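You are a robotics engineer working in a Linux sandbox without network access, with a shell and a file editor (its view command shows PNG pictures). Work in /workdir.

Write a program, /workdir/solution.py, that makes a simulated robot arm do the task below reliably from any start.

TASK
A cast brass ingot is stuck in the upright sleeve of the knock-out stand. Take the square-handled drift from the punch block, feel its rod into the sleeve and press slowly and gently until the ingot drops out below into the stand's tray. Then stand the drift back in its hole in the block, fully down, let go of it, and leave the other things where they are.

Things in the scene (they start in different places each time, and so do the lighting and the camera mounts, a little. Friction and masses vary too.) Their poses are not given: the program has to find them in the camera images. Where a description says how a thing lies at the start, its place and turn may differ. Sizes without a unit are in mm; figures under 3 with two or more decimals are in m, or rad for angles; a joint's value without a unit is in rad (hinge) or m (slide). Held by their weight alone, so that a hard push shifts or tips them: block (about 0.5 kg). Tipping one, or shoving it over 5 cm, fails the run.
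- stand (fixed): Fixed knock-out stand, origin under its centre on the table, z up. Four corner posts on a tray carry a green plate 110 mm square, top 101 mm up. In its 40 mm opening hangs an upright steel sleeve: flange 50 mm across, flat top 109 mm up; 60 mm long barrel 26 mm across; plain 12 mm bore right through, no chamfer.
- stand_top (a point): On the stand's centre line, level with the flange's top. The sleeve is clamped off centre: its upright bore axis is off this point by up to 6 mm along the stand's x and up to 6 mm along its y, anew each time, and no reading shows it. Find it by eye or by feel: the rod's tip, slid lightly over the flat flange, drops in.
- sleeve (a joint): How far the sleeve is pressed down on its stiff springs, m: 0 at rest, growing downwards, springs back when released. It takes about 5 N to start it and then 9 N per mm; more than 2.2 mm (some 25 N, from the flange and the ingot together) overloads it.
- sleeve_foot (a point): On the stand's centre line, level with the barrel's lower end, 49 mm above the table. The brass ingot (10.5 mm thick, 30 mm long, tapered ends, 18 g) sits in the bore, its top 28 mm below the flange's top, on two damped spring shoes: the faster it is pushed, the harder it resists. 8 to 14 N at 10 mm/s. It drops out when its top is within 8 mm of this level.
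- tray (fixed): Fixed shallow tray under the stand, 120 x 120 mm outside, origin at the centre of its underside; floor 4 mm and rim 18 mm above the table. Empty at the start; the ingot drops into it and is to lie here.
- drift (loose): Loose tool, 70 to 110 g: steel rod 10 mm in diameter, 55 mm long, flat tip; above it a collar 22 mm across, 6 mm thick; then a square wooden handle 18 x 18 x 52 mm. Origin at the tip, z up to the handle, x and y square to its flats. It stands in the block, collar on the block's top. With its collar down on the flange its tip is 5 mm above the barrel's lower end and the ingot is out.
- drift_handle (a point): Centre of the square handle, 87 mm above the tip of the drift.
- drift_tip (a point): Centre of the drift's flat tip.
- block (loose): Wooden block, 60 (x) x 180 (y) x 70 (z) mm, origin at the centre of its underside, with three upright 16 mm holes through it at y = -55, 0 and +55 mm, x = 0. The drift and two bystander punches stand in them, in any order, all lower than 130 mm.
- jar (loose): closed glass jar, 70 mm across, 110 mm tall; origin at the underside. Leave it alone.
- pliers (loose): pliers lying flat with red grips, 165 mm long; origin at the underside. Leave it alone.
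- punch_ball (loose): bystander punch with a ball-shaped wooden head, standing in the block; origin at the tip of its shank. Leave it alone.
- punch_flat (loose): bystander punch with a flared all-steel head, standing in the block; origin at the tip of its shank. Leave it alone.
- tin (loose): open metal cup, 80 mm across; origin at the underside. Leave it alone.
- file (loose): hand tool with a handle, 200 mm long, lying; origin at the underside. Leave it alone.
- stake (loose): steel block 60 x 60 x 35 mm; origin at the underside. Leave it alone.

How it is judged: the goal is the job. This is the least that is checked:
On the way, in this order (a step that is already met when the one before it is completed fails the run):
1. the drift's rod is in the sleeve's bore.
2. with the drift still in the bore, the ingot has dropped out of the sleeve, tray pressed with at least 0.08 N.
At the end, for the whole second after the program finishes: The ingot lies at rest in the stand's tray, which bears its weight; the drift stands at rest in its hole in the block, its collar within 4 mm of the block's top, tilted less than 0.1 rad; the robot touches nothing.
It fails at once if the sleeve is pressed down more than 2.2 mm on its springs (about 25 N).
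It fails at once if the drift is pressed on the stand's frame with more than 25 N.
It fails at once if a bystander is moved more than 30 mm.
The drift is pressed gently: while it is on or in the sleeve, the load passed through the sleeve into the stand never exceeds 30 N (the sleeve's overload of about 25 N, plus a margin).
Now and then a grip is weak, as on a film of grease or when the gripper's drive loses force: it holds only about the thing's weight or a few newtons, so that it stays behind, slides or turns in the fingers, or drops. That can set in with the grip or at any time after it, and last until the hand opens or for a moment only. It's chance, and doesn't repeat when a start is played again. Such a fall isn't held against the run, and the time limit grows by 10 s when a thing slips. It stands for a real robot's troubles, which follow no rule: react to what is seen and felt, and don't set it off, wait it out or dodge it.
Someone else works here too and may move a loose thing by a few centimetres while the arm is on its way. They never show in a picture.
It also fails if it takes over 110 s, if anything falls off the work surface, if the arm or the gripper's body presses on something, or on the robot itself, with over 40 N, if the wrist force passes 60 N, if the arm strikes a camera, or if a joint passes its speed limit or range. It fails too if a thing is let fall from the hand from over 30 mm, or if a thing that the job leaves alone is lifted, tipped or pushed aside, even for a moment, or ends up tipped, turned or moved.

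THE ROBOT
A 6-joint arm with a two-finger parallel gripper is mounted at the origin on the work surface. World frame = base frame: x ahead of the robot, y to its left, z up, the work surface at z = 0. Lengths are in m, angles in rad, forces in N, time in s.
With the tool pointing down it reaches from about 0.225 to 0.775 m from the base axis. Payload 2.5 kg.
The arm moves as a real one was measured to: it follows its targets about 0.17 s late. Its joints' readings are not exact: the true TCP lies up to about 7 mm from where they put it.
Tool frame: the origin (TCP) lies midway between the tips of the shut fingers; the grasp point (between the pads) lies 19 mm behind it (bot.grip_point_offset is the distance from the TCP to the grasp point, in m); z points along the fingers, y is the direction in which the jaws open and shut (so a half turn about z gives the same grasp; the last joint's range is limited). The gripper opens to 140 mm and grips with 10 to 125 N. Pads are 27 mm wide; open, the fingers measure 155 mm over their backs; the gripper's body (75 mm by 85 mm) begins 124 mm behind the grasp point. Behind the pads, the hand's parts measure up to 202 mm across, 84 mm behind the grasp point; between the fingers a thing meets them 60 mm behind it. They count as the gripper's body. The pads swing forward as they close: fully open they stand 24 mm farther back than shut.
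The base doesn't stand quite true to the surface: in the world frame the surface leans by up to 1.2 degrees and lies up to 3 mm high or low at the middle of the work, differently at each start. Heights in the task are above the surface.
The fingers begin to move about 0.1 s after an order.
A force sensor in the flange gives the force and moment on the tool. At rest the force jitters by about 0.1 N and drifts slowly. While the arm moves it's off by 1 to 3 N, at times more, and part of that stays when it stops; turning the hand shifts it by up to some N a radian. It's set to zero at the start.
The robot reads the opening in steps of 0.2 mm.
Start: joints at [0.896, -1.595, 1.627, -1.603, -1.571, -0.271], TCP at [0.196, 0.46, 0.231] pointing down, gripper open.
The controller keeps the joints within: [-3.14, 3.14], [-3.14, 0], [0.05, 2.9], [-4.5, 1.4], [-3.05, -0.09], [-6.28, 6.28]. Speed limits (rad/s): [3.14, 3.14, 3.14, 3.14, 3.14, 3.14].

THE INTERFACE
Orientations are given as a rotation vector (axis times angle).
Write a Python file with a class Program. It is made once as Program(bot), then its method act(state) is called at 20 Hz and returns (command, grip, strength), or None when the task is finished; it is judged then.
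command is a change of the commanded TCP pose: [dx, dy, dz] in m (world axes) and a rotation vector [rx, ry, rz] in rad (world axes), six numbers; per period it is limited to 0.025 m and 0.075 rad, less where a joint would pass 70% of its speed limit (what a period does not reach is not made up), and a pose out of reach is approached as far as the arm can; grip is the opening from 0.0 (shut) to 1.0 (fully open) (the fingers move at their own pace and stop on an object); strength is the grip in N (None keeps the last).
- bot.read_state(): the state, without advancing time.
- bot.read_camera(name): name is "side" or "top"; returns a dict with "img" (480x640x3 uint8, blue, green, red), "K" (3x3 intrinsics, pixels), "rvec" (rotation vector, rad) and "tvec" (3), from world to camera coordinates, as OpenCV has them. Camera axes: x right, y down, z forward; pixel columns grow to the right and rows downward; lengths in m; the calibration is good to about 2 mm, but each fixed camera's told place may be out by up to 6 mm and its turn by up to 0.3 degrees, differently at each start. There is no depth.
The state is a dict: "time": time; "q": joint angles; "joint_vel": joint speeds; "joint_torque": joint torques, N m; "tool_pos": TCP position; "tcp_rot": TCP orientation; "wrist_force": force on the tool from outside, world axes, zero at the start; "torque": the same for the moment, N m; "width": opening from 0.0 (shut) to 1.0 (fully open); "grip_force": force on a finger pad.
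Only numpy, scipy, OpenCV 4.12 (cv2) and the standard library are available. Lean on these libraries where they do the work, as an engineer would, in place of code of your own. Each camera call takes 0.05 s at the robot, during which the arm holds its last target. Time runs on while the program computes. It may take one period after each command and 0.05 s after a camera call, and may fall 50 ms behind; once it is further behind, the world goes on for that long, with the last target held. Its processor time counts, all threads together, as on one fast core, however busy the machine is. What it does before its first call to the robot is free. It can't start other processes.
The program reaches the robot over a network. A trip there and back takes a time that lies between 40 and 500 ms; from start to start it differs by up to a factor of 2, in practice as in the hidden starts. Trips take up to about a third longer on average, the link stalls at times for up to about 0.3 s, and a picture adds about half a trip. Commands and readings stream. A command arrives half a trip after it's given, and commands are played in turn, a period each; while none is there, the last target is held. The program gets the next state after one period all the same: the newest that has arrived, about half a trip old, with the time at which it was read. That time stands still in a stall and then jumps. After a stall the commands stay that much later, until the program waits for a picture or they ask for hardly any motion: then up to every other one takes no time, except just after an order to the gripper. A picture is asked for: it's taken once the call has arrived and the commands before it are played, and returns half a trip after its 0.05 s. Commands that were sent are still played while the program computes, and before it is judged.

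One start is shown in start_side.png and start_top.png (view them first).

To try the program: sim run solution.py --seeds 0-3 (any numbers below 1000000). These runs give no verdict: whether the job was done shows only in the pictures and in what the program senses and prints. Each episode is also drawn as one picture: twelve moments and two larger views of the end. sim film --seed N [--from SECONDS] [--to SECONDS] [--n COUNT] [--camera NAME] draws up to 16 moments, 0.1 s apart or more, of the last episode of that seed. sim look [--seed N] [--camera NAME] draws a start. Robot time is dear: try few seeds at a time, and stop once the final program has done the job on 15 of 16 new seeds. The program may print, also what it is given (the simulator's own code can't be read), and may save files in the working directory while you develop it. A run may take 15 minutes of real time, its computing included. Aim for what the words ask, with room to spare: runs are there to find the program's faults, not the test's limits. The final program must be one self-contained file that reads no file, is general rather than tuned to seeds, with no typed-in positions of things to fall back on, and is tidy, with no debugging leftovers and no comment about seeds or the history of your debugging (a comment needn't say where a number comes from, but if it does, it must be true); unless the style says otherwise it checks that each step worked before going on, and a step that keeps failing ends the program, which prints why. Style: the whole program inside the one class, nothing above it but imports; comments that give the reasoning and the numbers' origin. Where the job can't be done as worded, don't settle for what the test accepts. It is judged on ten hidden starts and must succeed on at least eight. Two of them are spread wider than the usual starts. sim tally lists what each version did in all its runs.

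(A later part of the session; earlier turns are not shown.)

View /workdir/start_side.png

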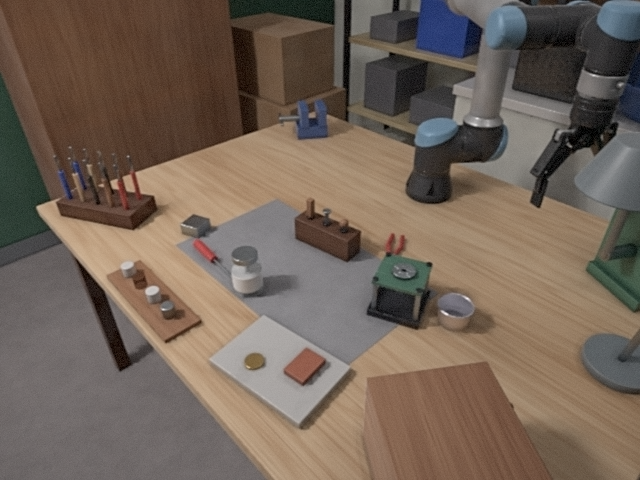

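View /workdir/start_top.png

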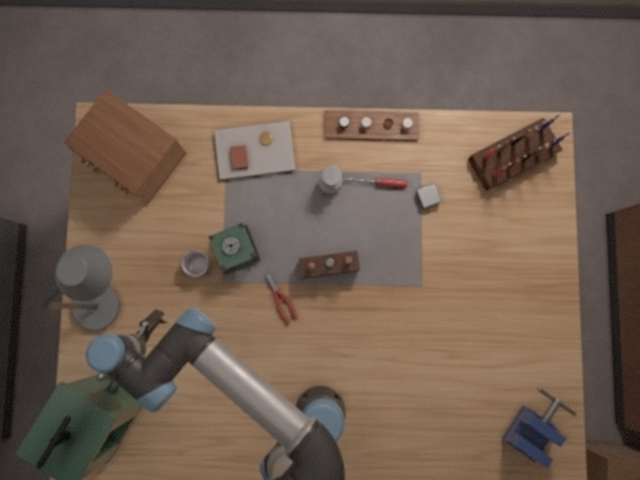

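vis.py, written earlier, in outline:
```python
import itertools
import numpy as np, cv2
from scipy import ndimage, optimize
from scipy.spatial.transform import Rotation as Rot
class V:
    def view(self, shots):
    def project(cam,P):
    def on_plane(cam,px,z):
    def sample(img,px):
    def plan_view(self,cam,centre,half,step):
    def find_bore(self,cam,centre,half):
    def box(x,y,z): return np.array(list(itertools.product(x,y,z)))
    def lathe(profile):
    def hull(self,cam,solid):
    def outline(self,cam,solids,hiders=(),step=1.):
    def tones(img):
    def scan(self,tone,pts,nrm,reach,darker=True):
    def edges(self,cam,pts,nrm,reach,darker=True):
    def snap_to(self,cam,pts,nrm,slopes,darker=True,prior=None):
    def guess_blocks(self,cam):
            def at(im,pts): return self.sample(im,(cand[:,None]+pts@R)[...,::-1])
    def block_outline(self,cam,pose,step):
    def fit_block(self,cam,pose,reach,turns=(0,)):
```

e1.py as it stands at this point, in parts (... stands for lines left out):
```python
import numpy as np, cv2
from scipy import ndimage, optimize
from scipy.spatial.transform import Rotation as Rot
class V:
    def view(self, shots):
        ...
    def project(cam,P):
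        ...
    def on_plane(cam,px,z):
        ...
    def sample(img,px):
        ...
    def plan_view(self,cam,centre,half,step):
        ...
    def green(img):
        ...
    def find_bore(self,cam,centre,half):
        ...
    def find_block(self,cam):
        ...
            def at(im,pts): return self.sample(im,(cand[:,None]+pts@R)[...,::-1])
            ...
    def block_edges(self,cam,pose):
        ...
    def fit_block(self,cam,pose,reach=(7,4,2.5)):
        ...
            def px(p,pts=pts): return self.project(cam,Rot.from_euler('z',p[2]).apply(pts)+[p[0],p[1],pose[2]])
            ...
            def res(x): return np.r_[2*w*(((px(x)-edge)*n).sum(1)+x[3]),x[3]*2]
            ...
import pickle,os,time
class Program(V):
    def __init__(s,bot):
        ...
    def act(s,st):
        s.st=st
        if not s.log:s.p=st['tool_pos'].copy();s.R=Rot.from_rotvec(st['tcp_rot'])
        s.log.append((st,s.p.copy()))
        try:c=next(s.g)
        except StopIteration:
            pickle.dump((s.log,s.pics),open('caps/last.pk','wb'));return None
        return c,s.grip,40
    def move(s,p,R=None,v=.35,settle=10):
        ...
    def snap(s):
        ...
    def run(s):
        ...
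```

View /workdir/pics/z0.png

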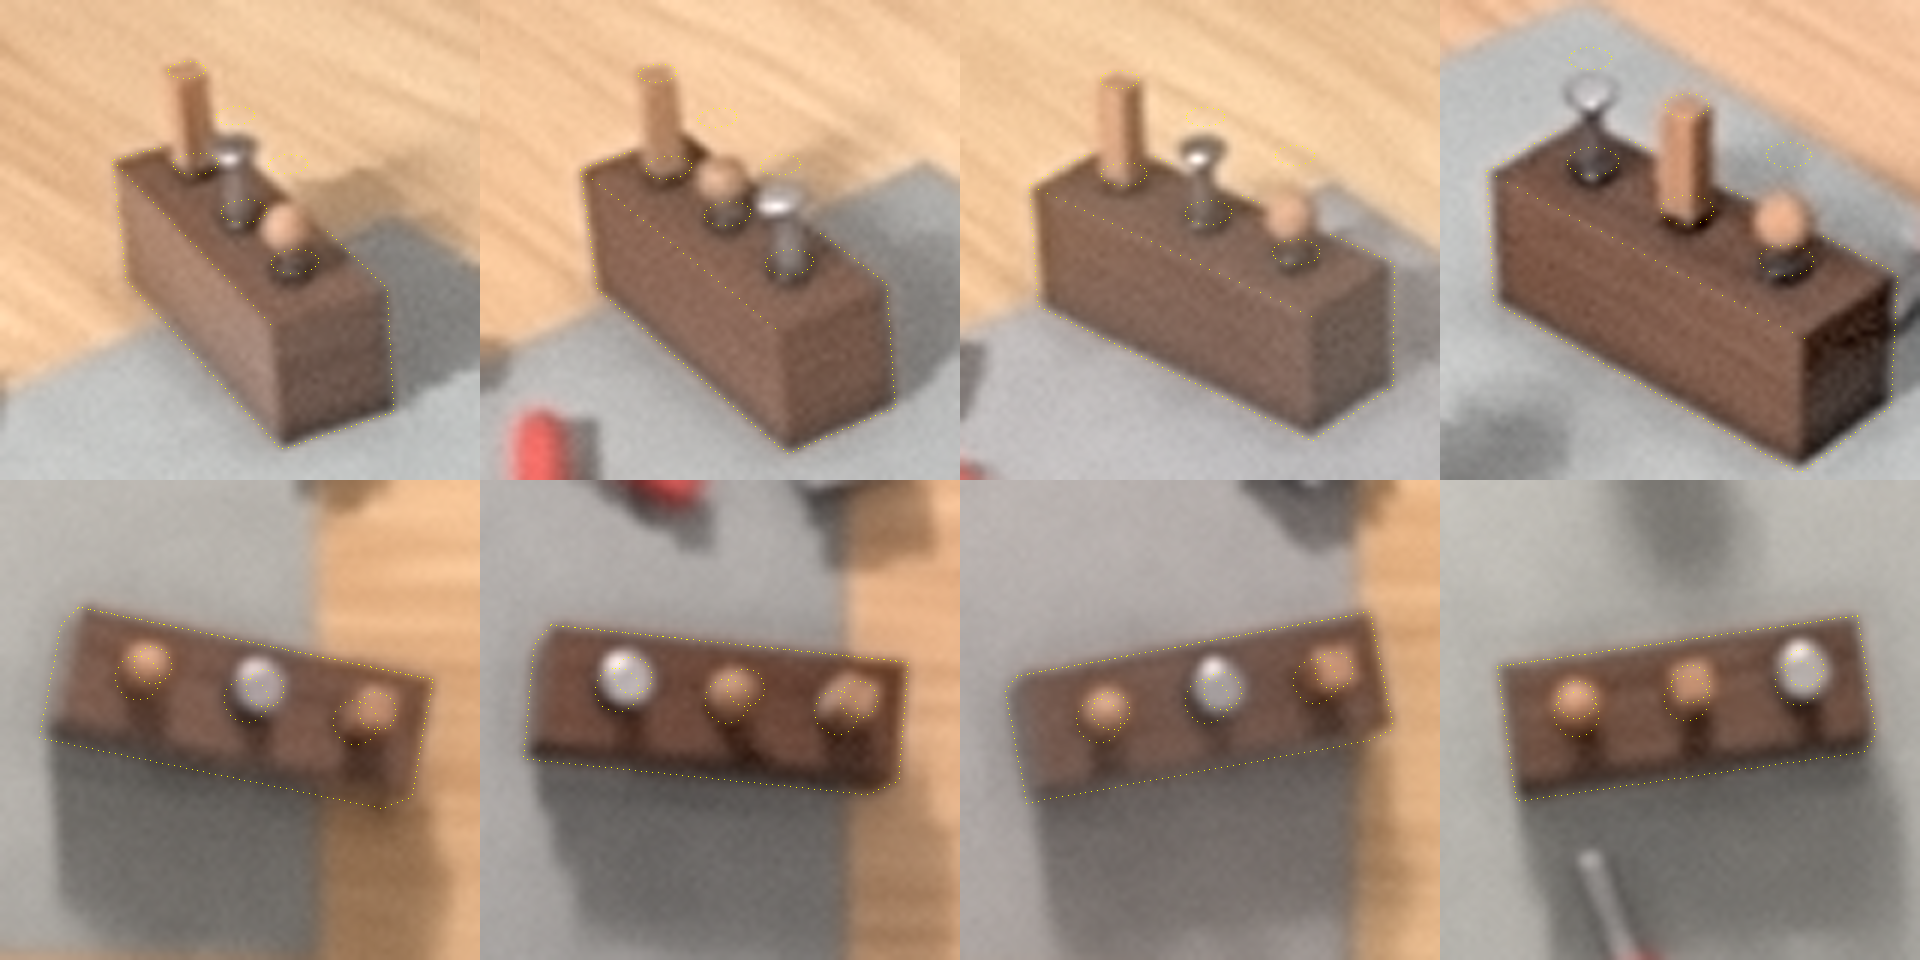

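```bash
cd /workdir; cat >> vis.py <<'E'
    def paint(self,cam,solids,shape,origin):
        lab=np.zeros(shape,np.uint8)
        for solid,value in solids:
            cv2.fillConvexPoly(lab,np.int32((self.hull(cam,solid)-origin)*3*16+16),value,shift=4)
        return lab
    def hole(self,block,i):
        return block[:3]+.055*(i-1)*np.array([-np.sin(block[3]),np.cos(block[3]),0])
    def which_hole(self,top,tb,side,sb):
        disc=self.lathe([(.004,.038)])
        rgb=np.array([self.sample(top['img'],self.project(top,self.hole(tb,i)+disc)).mean(0) for i in range(3)])
        warm=(rgb[:,2]-rgb[:,0])/rgb.mean(1);steel=warm.argmin()
        a,b=[i for i in range(3) if i!=steel]
        collar=(self.lathe([(.011,0),(.011,.006)]),2)
        flat=[collar,(self.lathe([(.006,0),(.006,.036)]),2),(self.lathe([(.012,.036),(.012,.043)]),2)]
        ball=[collar,(self.lathe([(.006,0),(.006,.02)]),2),(self.lathe([(.012*np.cos(t),.026+.012*np.sin(t)) for t in np.linspace(-1.4,1.4,7)]),3)]
        drift=[collar,(self.lathe([(.009,.006),(.009,.058)]),3)]
        origin=self.project(side,sb[:3])-60
        body=Rot.from_euler('z',sb[3]).apply(self.box((-.03,.03),(-.09,.09),(-.07,0)))+sb[:3]
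        far=sorted(range(3),key=lambda i:-np.linalg.norm(self.hole(sb,i)-side['C']))
        labs=[]
        for d in(a,b):
            parts=[(body,1)]+[(s+self.hole(sb,i),v) for i in far for s,v in(flat if i==steel else drift if i==d else ball)]
            labs.append(self.paint(side,parts,(360,360),origin))
        img=self.sample(side['img'],origin+(np.dstack(np.meshgrid(np.arange(360),np.arange(360)))-1)/3)
        wood=img[...,2]-img[...,0]
        only=[(labs[k]==3)&np.isin(labs[1-k],(1,2)) for k in(0,1)]
        m=[wood[o].mean() for o in only]
        return (a if m[0]>m[1] else b),np.round(np.sort(warm),2),np.round(m),[o.sum()//9 for o in only]
    def fingers(self,pos,R,gap,T=.0075,W=.0135):
        back=.1*(1-np.cos(np.arcsin(gap/2/.1)))*.85
        def pad(s,z0,z1,e=0): return R.apply(self.box((-W-e,W+e),(s*(gap/2-e),s*(gap/2+T+e)),(z0-back,z1-back)))+pos
        return [pad(s,-.04,0) for s in(-1,1)],[pad(s,-.07,-.028,.004) for s in(-1,1)]
    def find_fingers(self,cam,pos,R,gap,**k):
        pts,nrm=self.outline(cam,*self.fingers(pos,R,gap,**k),.7)
        shift,score=self.scan(self.tones(cam['img']),pts,nrm,9)
        x,good=self.snap_to(cam,pts+shift,nrm,np.tile(np.eye(2),(len(pts),1,1)))
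        return shift+x[:2],good,x[2],pts
E
cat > t4.py <<'E'
import pickle,time
from vis import *
v=V();ims=[]
np.set_printoptions(precision=2,suppress=True)
truth=[1,1,1,2,0,2,1,1,0,0,0,0,1,0,1,1]
for s in range(16):
    d=pickle.load(open(f'caps/s{s}.pk','rb'))
    top,side=v.view(d['top'][:1]),v.view(d['side'][:1])
    b,sc=v.find_bore(top,(.5,0,.109),(.36,.62));b2,sc2=v.find_bore(side,b,(.08,.08))
    for k in v.guess_blocks(top):
        p,g,s1,e=v.fit_block(top,k[0],4,(-.05,0,.05));p2,g2,s2,e2=v.fit_block(side,p+np.r_[b2-b,0],8)
        if g+g2>1.1:break
    print(s,truth[s],v.which_hole(top,p,side,p2))
for sd in(0,1):
  log,pics=pickle.load(open(f'caps/e1_{sd}.pk','rb'));row=[]
  for a,st,p in pics[1:]:
    cam=v.view([a[0]]);sh,g,e,pts=v.find_fingers(cam,st['tool_pos'],Rot.from_rotvec(st['tcp_rot']),st['width']*.14)
    c,r=v.find_cap(v.view([a[1]]),st['tool_pos']+[0,0,.375]);print(sh,g,e,(c-st['tool_pos'])*1e3,r)
    c=v.project(cam,st['tool_pos']).astype(int)-[20,28];im=np.uint8(np.clip(1.5*cv2.resize(cam['img'][c[1]:c[1]+40,c[0]:c[0]+40],None,fx=8,fy=8,interpolation=cv2.INTER_CUBIC),0,255))
    for q in pts+sh:cv2.circle(im,tuple(((q-c+.5)*8-.5).round().astype(int)),1,(0,0,255))
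    row.append(im)
  print((v.find_cap(v.view([pics[0][0][1]]),pics[0][1]['tool_pos']+[0,0,.375])[0]-pics[0][1]['tool_pos'])*1e3)
  ims.append(np.hstack(row))
cv2.imwrite('pics/z0.png',np.vstack(ims))
E
python3 t4.py
```

View /workdir/pics/z0.png

```text
0 1 (1, array([0.07, 0.53, 0.54], dtype=float32), array([40., 21.], dtype=float32), [np.int64(35), np.int64(35)])
1 1 (1, array([0.06, 0.52, 0.56], dtype=float32), array([18., 30.], dtype=float32), [np.int64(42), np.int64(43)])
2 1 (1, array([0.1 , 0.52, 0.59], dtype=float32), array([32., 47.], dtype=float32), [np.int64(28), np.int64(50)])
3 2 (2, array([0.09, 0.47, 0.51], dtype=float32), array([22., 36.], dtype=float32), [np.int64(50), np.int64(51)])
4 0 (0, array([0.08, 0.54, 0.55], dtype=float32), array([38., 29.], dtype=float32), [np.int64(27), np.int64(36)])
5 2 (2, array([0.07, 0.45, 0.51], dtype=float32), array([18., 34.], dtype=float32), [np.int64(59), np.int64(62)])
6 1 (1, array([0.1 , 0.52, 0.54], dtype=float32), array([27., 44.], dtype=float32), [np.int64(32), np.int64(31)])
7 1 (1, array([0.07, 0.43, 0.45], dtype=float32), array([32., 20.], dtype=float32), [np.int64(48), np.int64(48)])
8 0 (0, array([0.06, 0.52, 0.53], dtype=float32), array([40., 28.], dtype=float32), [np.int64(28), np.int64(30)])
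9 0 (0, array([0.1 , 0.52, 0.56], dtype=float32), array([37., 22.], dtype=float32), [np.int64(36), np.int64(37)])
10 0 (0, array([0.05, 0.49, 0.54], dtype=float32), array([42., 23.], dtype=float32), [np.int64(27), np.int64(25)])
11 0 (0, array([0.08, 0.54, 0.56], dtype=float32), array([31., 20.], dtype=float32), [np.int64(34), np.int64(69)])
12 1 (1, array([0.11, 0.53, 0.58], dtype=float32), array([18., 34.], dtype=float32), [np.int64(49), np.int64(79)])
13 0 (0, array([0.07, 0.45, 0.51], dtype=float32), array([34., 20.], dtype=float32), [np.int64(42), np.int64(64)])
14 1 (1, array([0.07, 0.48, 0.51], dtype=float32), array([34., 17.], dtype=float32), [np.int64(42), np.int64(44)])
15 1 (1, array([0.07, 0.5 , 0.52], dtype=float32), array([26., 35.], dtype=float32), [np.int64(27), np.int64(29)])
[1.05 2.  ] 1.0 -0.6208723725471618 [  3.32   0.18 375.  ] 37.09948716436268
[0.86 1.95] 1.0 -0.8256728339453104 [  3.29   0.11 375.  ] 37.20658134004393
[0.87 1.89] 1.0 -0.5768933050731203 [  3.24   0.14 375.  ] 37.180906870276885
[0.8  2.14] 1.0 -0.6638791958936441 [  0.   0. 375.] 85.1926271157112
[0.7  1.73] 1.0 -0.5158707286639042 [ -0.  -0. 375.] 85.1926271157112
[0.5  2.45] 1.0 -0.6272349464422272 [  0.  -0. 375.] 85.1926271157112
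[  8.     0.83 375.  ]
[-0.71  1.42] 1.0 -0.8456772386000957 [ -7.35   3.76 375.  ] 35.09331773493476
[-0.61  1.08] 1.0 -0.8047771552854998 [ -7.34   3.85 375.  ] 35.01158910552016
[0.06 1.69] 1.0 -1.1198087589312016 [ -7.49   4.01 375.  ] 34.90231990033566
[-0.92  1.46] 1.0 -0.6961754929875593 [  0.  -0. 375.] 85.1926271157112
[-1.04  1.65] 1.0 -0.6724180557554262 [  0.  -0. 375.] 85.1926271157112
[-1.16  2.1 ] 1.0 -0.7718621573123231 [  0.  -0. 375.] 85.1926271157112
[ -5.3    4.62 375.  ]
```

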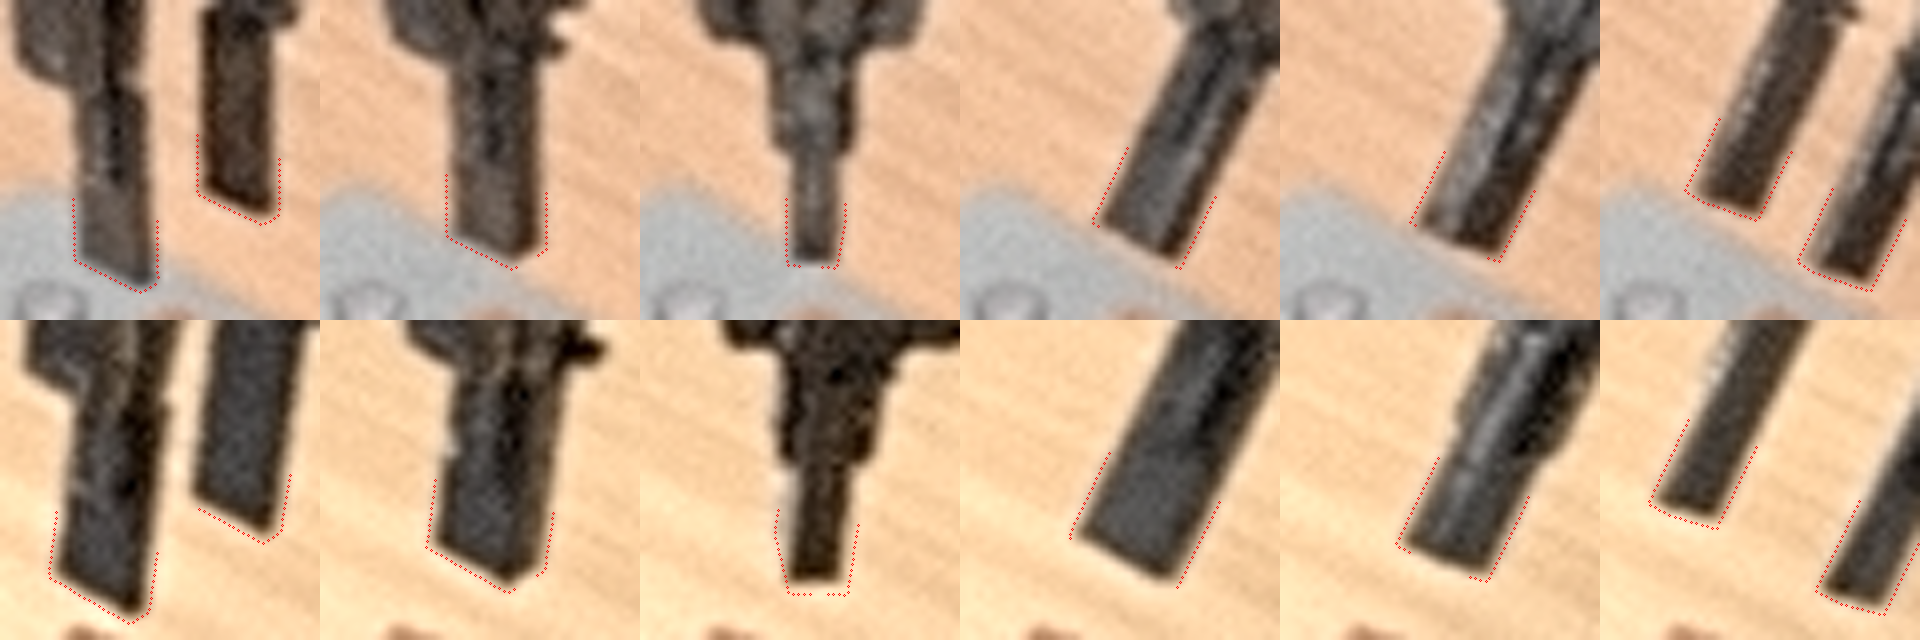

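```bash
cd /workdir; sed -i 's/T=.0075,W=.0135/T=.006,W=.013/' vis.py; cat vis.py > e2.py; cat >> e2.py <<'E'
import pickle,os,time
class Program(V):
    def __init__(s,bot):
        s.bot=bot;s.g=s.run();s.grip=1.;s.log=[];s.pics=[];s.str=20
    def act(s,st):
        s.st=st
        if not s.log:s.p=st['tool_pos'].copy();s.R=Rot.from_rotvec(st['tcp_rot'])
        s.log.append((st,s.p.copy()))
        try:c=next(s.g)
        except StopIteration:
            pickle.dump((s.log,s.pics),open('caps/last.pk','wb'));return None
        return c,s.grip,s.str
    def move(s,p,R=None,v=.35,settle=10):
        R=s.R if R is None else R
        d=np.array(p)-s.p;w=(R*s.R.inv()).as_rotvec()
        n=int(max(np.linalg.norm(d)/v,np.linalg.norm(w)/.9,.3)*1.57*20)+1
        for f in np.diff(.5-.5*np.cos(np.linspace(0,np.pi,n+1))):
            s.p=s.p+d*f;yield np.r_[d*f,w*f]
        s.R=R
        for i in range(settle):yield np.zeros(6)
    def step(s,d):
        s.p=s.p+d;return np.r_[d,0,0,0]
    def snap(s):
        a=[s.bot.read_camera(n) for n in('side','top')];s.pics.append((a,s.bot.read_state(),s.p.copy()))
        return s.view([a[0]]),s.view([a[1]])
    def tri(s,side,ps,top,pt):
        zs=np.arange(.03,.15,.0002);P=np.array([s.on_plane(side,ps,z) for z in zs])
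        e=np.linalg.norm(s.project(top,P)-pt,axis=1);return P[e.argmin()],e.min()
    def run(s):
        np.set_printoptions(precision=4,suppress=True)
        side,top=s.snap()
        b,sc=s.find_bore(top,(.5,0,.109),(.36,.62));b2,sc2=s.find_bore(side,b,(.08,.08))
        for k in s.guess_blocks(top):
            p,g,s1,e=s.fit_block(top,k[0],4,(-.05,0,.05));p2,g2,s2,e2=s.fit_block(side,p+np.r_[b2-b,0],8)
            if g+g2>1.1:break
        i=s.which_hole(top,p,side,p2)[0];h=s.hole(p,i)
        px=[s.project(side,s.hole(p2,i)),s.project(top,h),s.project(side,b2),s.project(top,b)]
        down=lambda a:Rot.from_euler('z',a)*Rot.from_euler('x',np.pi)
        s.grip=.33
        yield from s.move([h[0],h[1],.22],down(np.pi/2+p[3]),settle=0)
        yield from s.move([h[0],h[1],.165]);sd,tp=s.snap()
        def cal(sd,tp):
            sh,g,e,_=s.find_fingers(sd,s.p,s.R,s.st['width']*.14)
            c,r=s.find_cap(tp,s.p+[0,0,.375])
            top['C']=tp['C']+s.p+[0,0,.375]-c
            side['C']=sd['C']=sd['C']-sd['R'].T@np.r_[sh,0]/sd['K'][0,0]*((s.p-sd['C'])@sd['R'][2])
            print('cal',sh,g,e,c-s.p,r)
        cal(sd,tp)
        H,e=s.tri(side,px[0],top,px[1]);print('hole',H,e)
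        p3,g,_,_=s.fit_block(sd,np.r_[s.on_plane(side,px[0],H[2])+p2[:3]-s.hole(p2,i),p2[3]],20,(-.1,0,.1));print(s.hole(p3,i),g)
        H=s.hole(p3,i)
        yield from s.move(H+[0,0,.075],settle=0)
        yield from s.move(H+[0,0,.013],v=.1,settle=14)
        f0=s.st['wrist_force']
        for g in np.r_[np.linspace(.22,.08,16),np.zeros(12)]:
            s.grip=g;yield np.zeros(6)
        print('w',s.st['width']*140,s.st['grip_force'],s.st['wrist_force']-f0);s.str=60
        yield from s.move(s.p)
        print('w',s.st['width']*140,s.st['grip_force'],s.st['wrist_force']-f0);s.snap()
        yield from s.move(s.p+[0,0,.065],v=.08);s.snap()
        yield from s.move(s.p+[0,0,.08],settle=0)
        B,e=s.tri(side,px[2],top,px[3]);print('bore',B,e)
        yield from s.move(B+[0,0,.068+.06]);sd,tp=s.snap()
        yield from s.move(B+[0,0,.068+.025]);sd,tp=s.snap()
        cal(sd,tp);B,e=s.tri(side,px[2],top,px[3]);print('bore',B,e)
        yield from s.move(B+[0.006,0,.068+.008]);s.snap()
        f0=s.st['wrist_force'];print('t',s.st['time'])
        while (s.st['wrist_force']-f0)[2]<3 and s.p[2]>B[2]+.058:
            yield s.step(np.array([0,0,-.0001]))
        yield from s.move(s.p);print('touch',s.st['time'],s.p-B,s.st['tool_pos']-B,s.st['wrist_force']-f0);s.snap()
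        for k in range(50):
            yield s.step(np.array([-.00015,0,0]))
        yield from s.move(s.p)
        yield from s.move(s.p+[0,0,.02])
E
cat > pl.py <<'E'
import pickle,sys,numpy as np,cv2
def plot(log,t0,t1,fn):
    T=np.array([l[0]['time'] for l in log]);m=(T>=t0)&(T<=t1);T=T[m]
    g=lambda k:np.array([l[0][k] for l in log])[m]
    P=g('tool_pos');C=np.array([l[1] for l in log])[m];F=g('wrist_force');M=g('torque')
    rows=[('F',F-F[0]),('xy',np.c_[P[:,:2]-P[0,:2],C[:,:2]-P[0,:2]]*1e3),('z',np.c_[P[:,2],C[:,2]]*1e3),('w,gf',np.c_[g('width')*140,g('grip_force')])]
    im=np.full((1000,1600,3),255,np.uint8);col=[(0,0,255),(0,160,0),(255,0,0),(200,0,200)]
    for r,(n,Y) in enumerate(rows):
        lo,hi=Y.min(),Y.max()+1e-6;y=lambda v:r*250+235-(v-lo)/(hi-lo)*220;x=lambda t:70+(t-T[0])/(T[-1]-T[0])*1500
        for v in np.linspace(lo,hi,6):cv2.line(im,(70,int(y(v))),(1570,int(y(v))),(220,)*3);cv2.putText(im,'%.1f'%v,(0,int(y(v))+4),0,.45,(0,0,0))
        for t in np.arange(np.ceil(T[0]),T[-1],max(1,int((T[-1]-T[0])/25))):cv2.line(im,(int(x(t)),r*250+15),(int(x(t)),r*250+235),(220,)*3);cv2.putText(im,'%d'%t,(int(x(t)),r*250+248),0,.4,(0,0,0))
        for k in range(Y.shape[1]):cv2.polylines(im,[np.int32(np.c_[x(T),y(Y[:,k])])],False,col[k],1,16)
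        cv2.putText(im,n,(80,r*250+30),0,.6,(0,0,0))
    cv2.imwrite(fn,im)
if __name__=='__main__':plot(pickle.load(open(sys.argv[1],'rb'))[0],float(sys.argv[2]),float(sys.argv[3]),'pics/plot.png')
E
for s in 0 1 2; do sim run e2.py --seeds $s; cp caps/last.pk caps/e2_$s.pk; done
```

```text
seed 0: ran (32.07 s, 0.3 s of it while the program computed)
  peaks (forces smoothed over 0.04 s; joint_speed as a share of its limit): {'wrist_N': 3.08, 'joint_speed': 0.35}
  printed:
    cal [0.9735 1.7776] 1.0 -0.26527726409881647 [0.0033 0.0002 0.375 ] 37.155214659305905
    hole [ 0.5366 -0.036   0.0762] 1.0848191223154005
    [ 0.5366 -0.036   0.0762] 1.0
    w 17.442 19.722354412078857 [-0.2677  0.1178  0.5191]
    w 17.271 28.49261999130249 [-0.9208  0.1391  0.6225]
    bore [0.5213 0.2308 0.1188] 0.7549124571592195
    cal [-0.4378  1.9188] 0.6101694915254238 -0.2991013739604936 [ 0.0045 -0.0026  0.375 ] 36.16538845815424
    bore [0.5199 0.2338 0.1194] 0.6364213885751755
    t 18.6
    touch 25.4083 [0.006  0.     0.0657] [0.0061 0.     0.0659] [-0.5505  0.3896  3.177 ]
seed 0 drawn, picture: /workdir/pics/film_21_0.png
1 run
seed 1: ran (28.23 s, 0.36 s of it while the program computed)
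  peaks (forces smoothed over 0.04 s; joint_speed as a share of its limit): {'wrist_N': 12.04, 'joint_speed': 0.32}
  printed:
    cal [-0.8101  1.0708] 1.0 -0.34375616469380016 [-0.0072  0.0037  0.375 ] 34.988852828620416
    hole [0.4791 0.3011 0.0794] 2.9400215387538466
    [0.4787 0.3006 0.0794] 1.0
    w 20.178 19.398449529604136 [-0.1152 -0.0254  1.8172]
    w 18.297 58.33560621311335 [ 0.1457 -0.2365  3.0227]
    bore [ 0.4553 -0.0901  0.1158] 1.6568422066740371
    cal [0.6055 0.469 ] 0.803921568627451 -0.1591680548042868 [-0.0075  0.0082  0.375 ] 36.541893390203555
    bore [ 0.4556 -0.0948  0.1128] 1.6158443412044243
    t 18.3417
    touch 21.4667 [0.006  0.     0.0732] [ 0.0063 -0.0001  0.074 ] [-2.5935  0.8673 12.1665]
seed 1 drawn, picture: /workdir/pics/film_22_1.png
1 run
seed 2: ran (30.59 s, 0.31 s of it while the program computed)
  peaks (forces smoothed over 0.04 s; joint_speed as a share of its limit): {'wrist_N': 9.03, 'joint_speed': 0.28}
  printed:
    cal [0.8901 4.6357] 0.9482758620689655 -0.5561384544439402 [ 0.0022 -0.0028  0.375 ] 35.247176990155324
    hole [ 0.5897 -0.1867  0.0746] 1.1215446498403516
    [ 0.5898 -0.1861  0.0746] 0.6716417910447762
    w 17.784000000000002 19.840419406536967 [-0.0343 -0.401   0.7365]
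    w 16.416 59.394014351200894 [-0.2314 -0.1443  2.0185]
    bore [0.5577 0.1106 0.1172] 1.2314383937026185
    cal [-0.4202  4.4159] 0.8484848484848485 -0.15952211303414746 [ 0.005  -0.0023  0.375 ] 36.60716624970798
    bore [0.5541 0.1116 0.113 ] 0.5350135938872653
    t 19.9167
    touch 23.7833 [0.006  0.     0.0717] [ 0.0062 -0.      0.0724] [-2.1929 -0.6826 10.1011]
seed 2 drawn, picture: /workdir/pics/film_23_2.png
1 run
```

```bash
cd /workdir; python3 pl.py caps/e2_1.pk 17 30; cp pics/plot.png pics/p1.png; python3 pl.py caps/e2_2.pk 6 16; cat > t5.py <<'E'
import pickle
from vis import *
v=V();ims=[]
for sd in(0,1,2):
  log,pics=pickle.load(open(f'caps/e2_{sd}.pk','rb'));row=[]
  for a,st,p in pics[2:]:
    cam=v.view([a[0]])
    c=v.project(cam,st['tool_pos']-[0,0,.035]).astype(int)-[27,36];im=np.uint8(np.clip(1.4*cv2.resize(cam['img'][c[1]:c[1]+76,c[0]:c[0]+54],None,fx=6,fy=6,interpolation=cv2.INTER_CUBIC),0,255))
    row.append(im)
  ims.append(np.hstack(row))
cv2.imwrite('pics/z0.png',np.vstack(ims))
E
python3 t5.py
```

View /workdir/pics/z0.png

View /workdir/pics/p1.png

View /workdir/pics/plot.png

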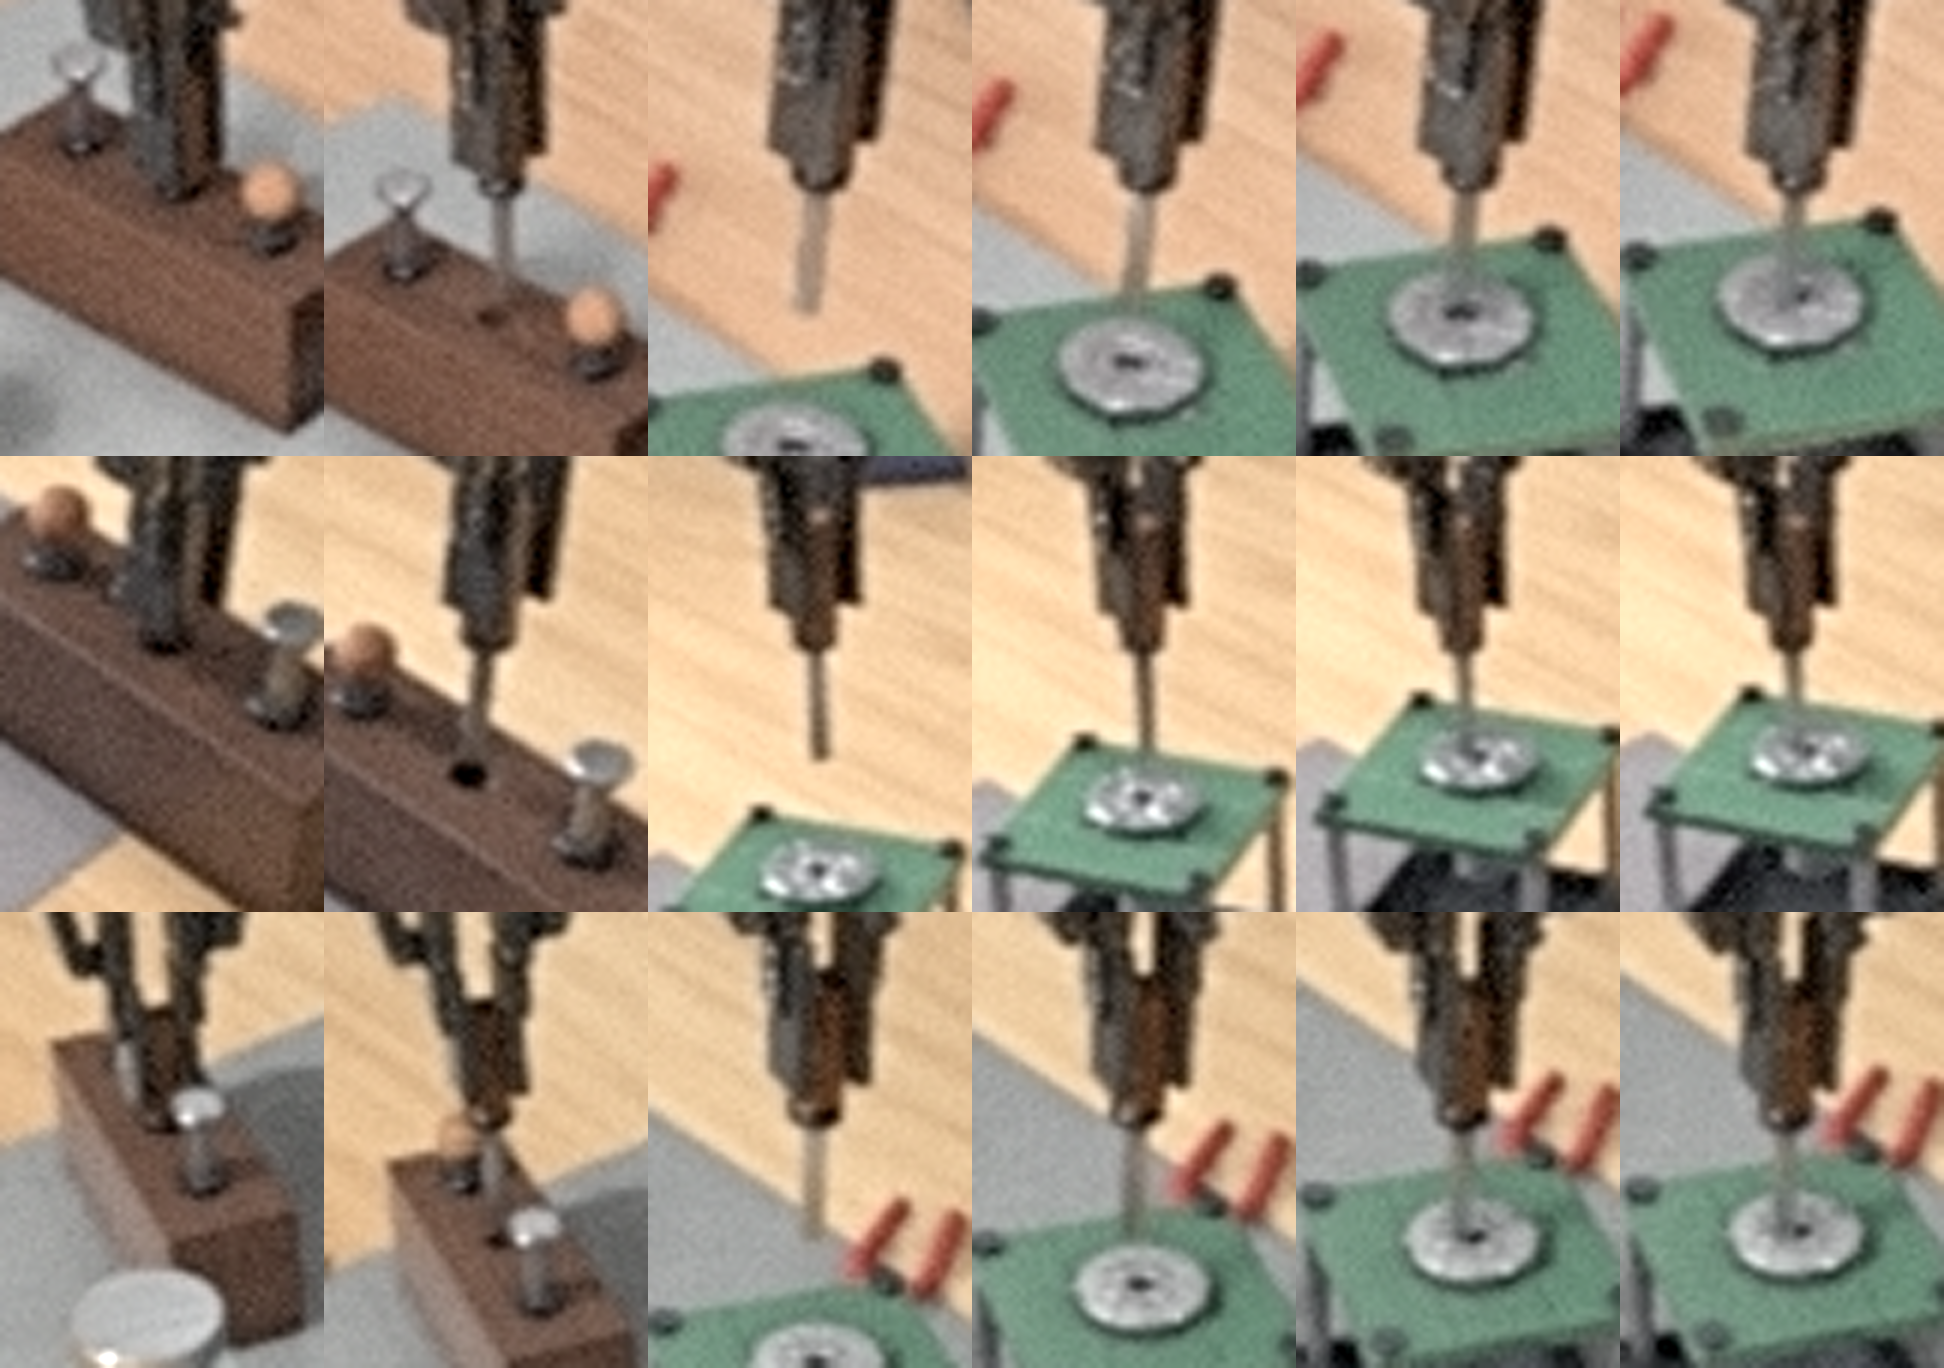

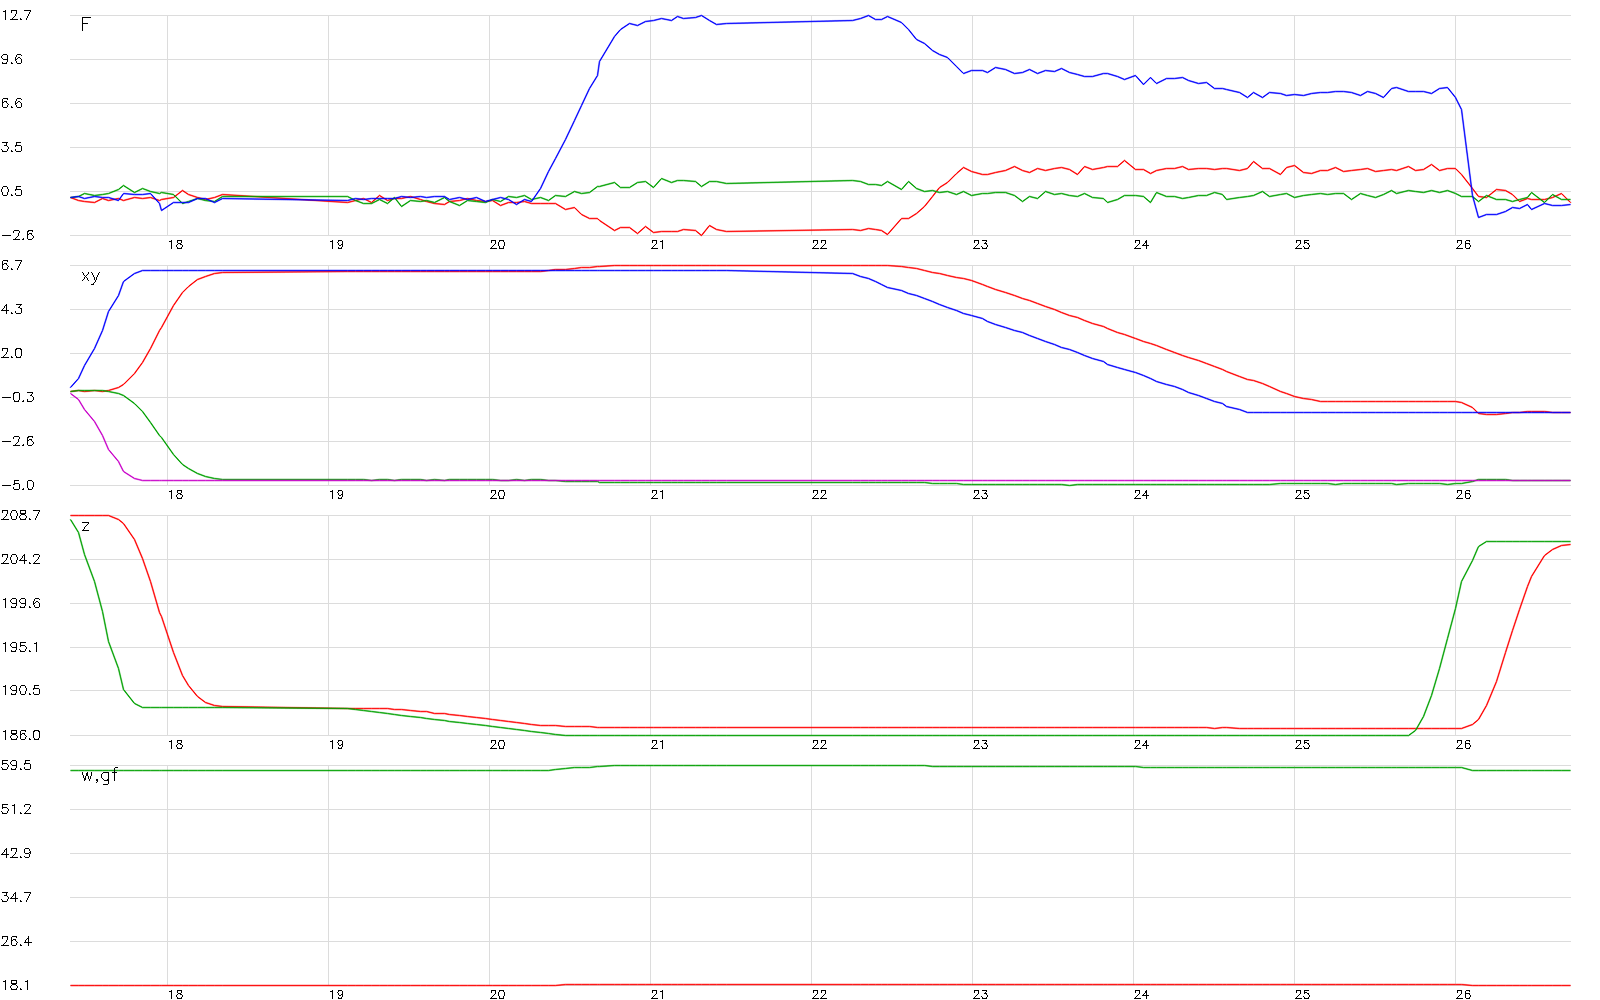

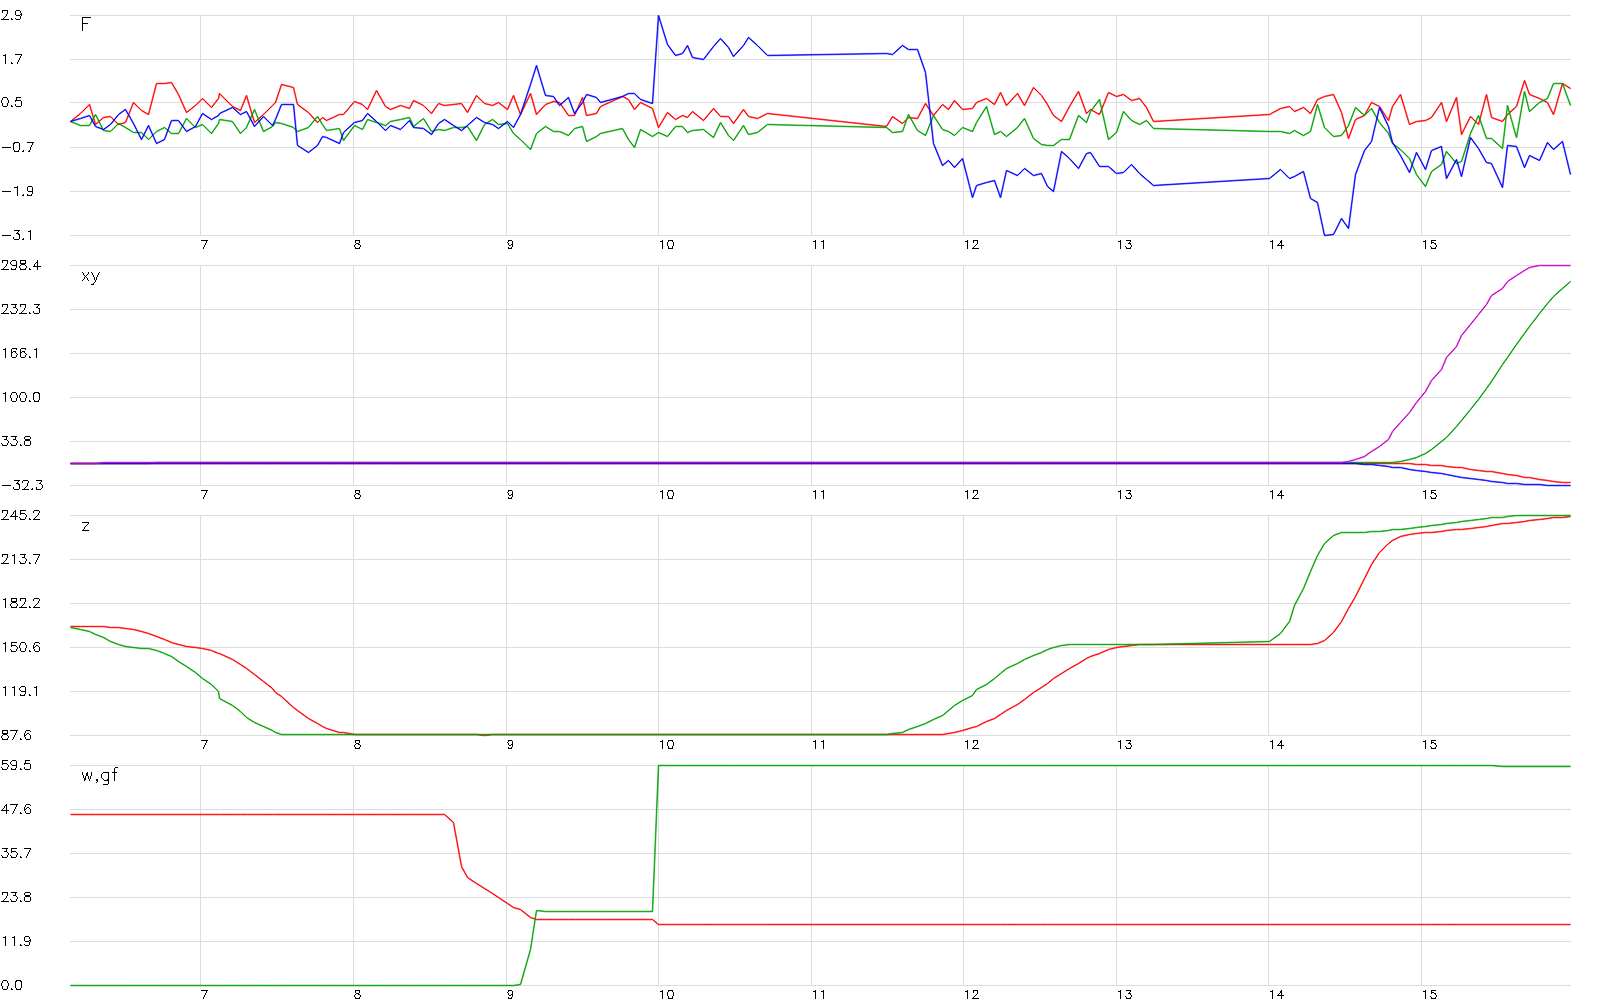

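```bash
cd /workdir; python3 pl.py caps/e2_0.pk 6 33; python3 - <<'E'
import pickle,numpy as np
for s in(0,1):
    log,_=pickle.load(open(f'caps/e2_{s}.pk','rb'));last=None
    for st,p in log:
        k=(round(st['width']*140,1),round(st['grip_force']))
        if k!=last and k[0]<40:print('%.2f'%st['time'],k,end=' ')
        last=k
    print()
E
```

View /workdir/pics/plot.png

```text
7.80 (38.3, 0) 7.85 (29.9, 0) 7.91 (28.2, 0) 7.96 (26.8, 0) 8.01 (25.7, 0) 8.06 (24.3, 0) 8.10 (23.1, 0) 8.16 (21.7, 0) 8.18 (20.5, 0) 8.24 (19.2, 0) 8.31 (18.0, 4) 8.36 (17.4, 20) 9.10 (17.3, 28) 10.56 (17.3, 27) 24.06 (17.3, 28) 24.73 (17.3, 29) 25.14 (17.3, 28) 25.21 (17.3, 27) 26.44 (17.4, 27) 27.41 (17.3, 27) 
6.72 (32.1, 0) 6.78 (28.4, 0) 6.82 (27.4, 0) 6.86 (26.3, 0) 6.90 (25.7, 0) 6.93 (24.5, 0) 6.99 (23.1, 0) 7.03 (21.7, 0) 7.12 (20.2, 20) 7.17 (20.2, 19) 8.02 (18.3, 58) 9.90 (18.1, 58) 20.41 (18.1, 59) 20.47 (18.3, 59) 26.10 (18.1, 58)
```

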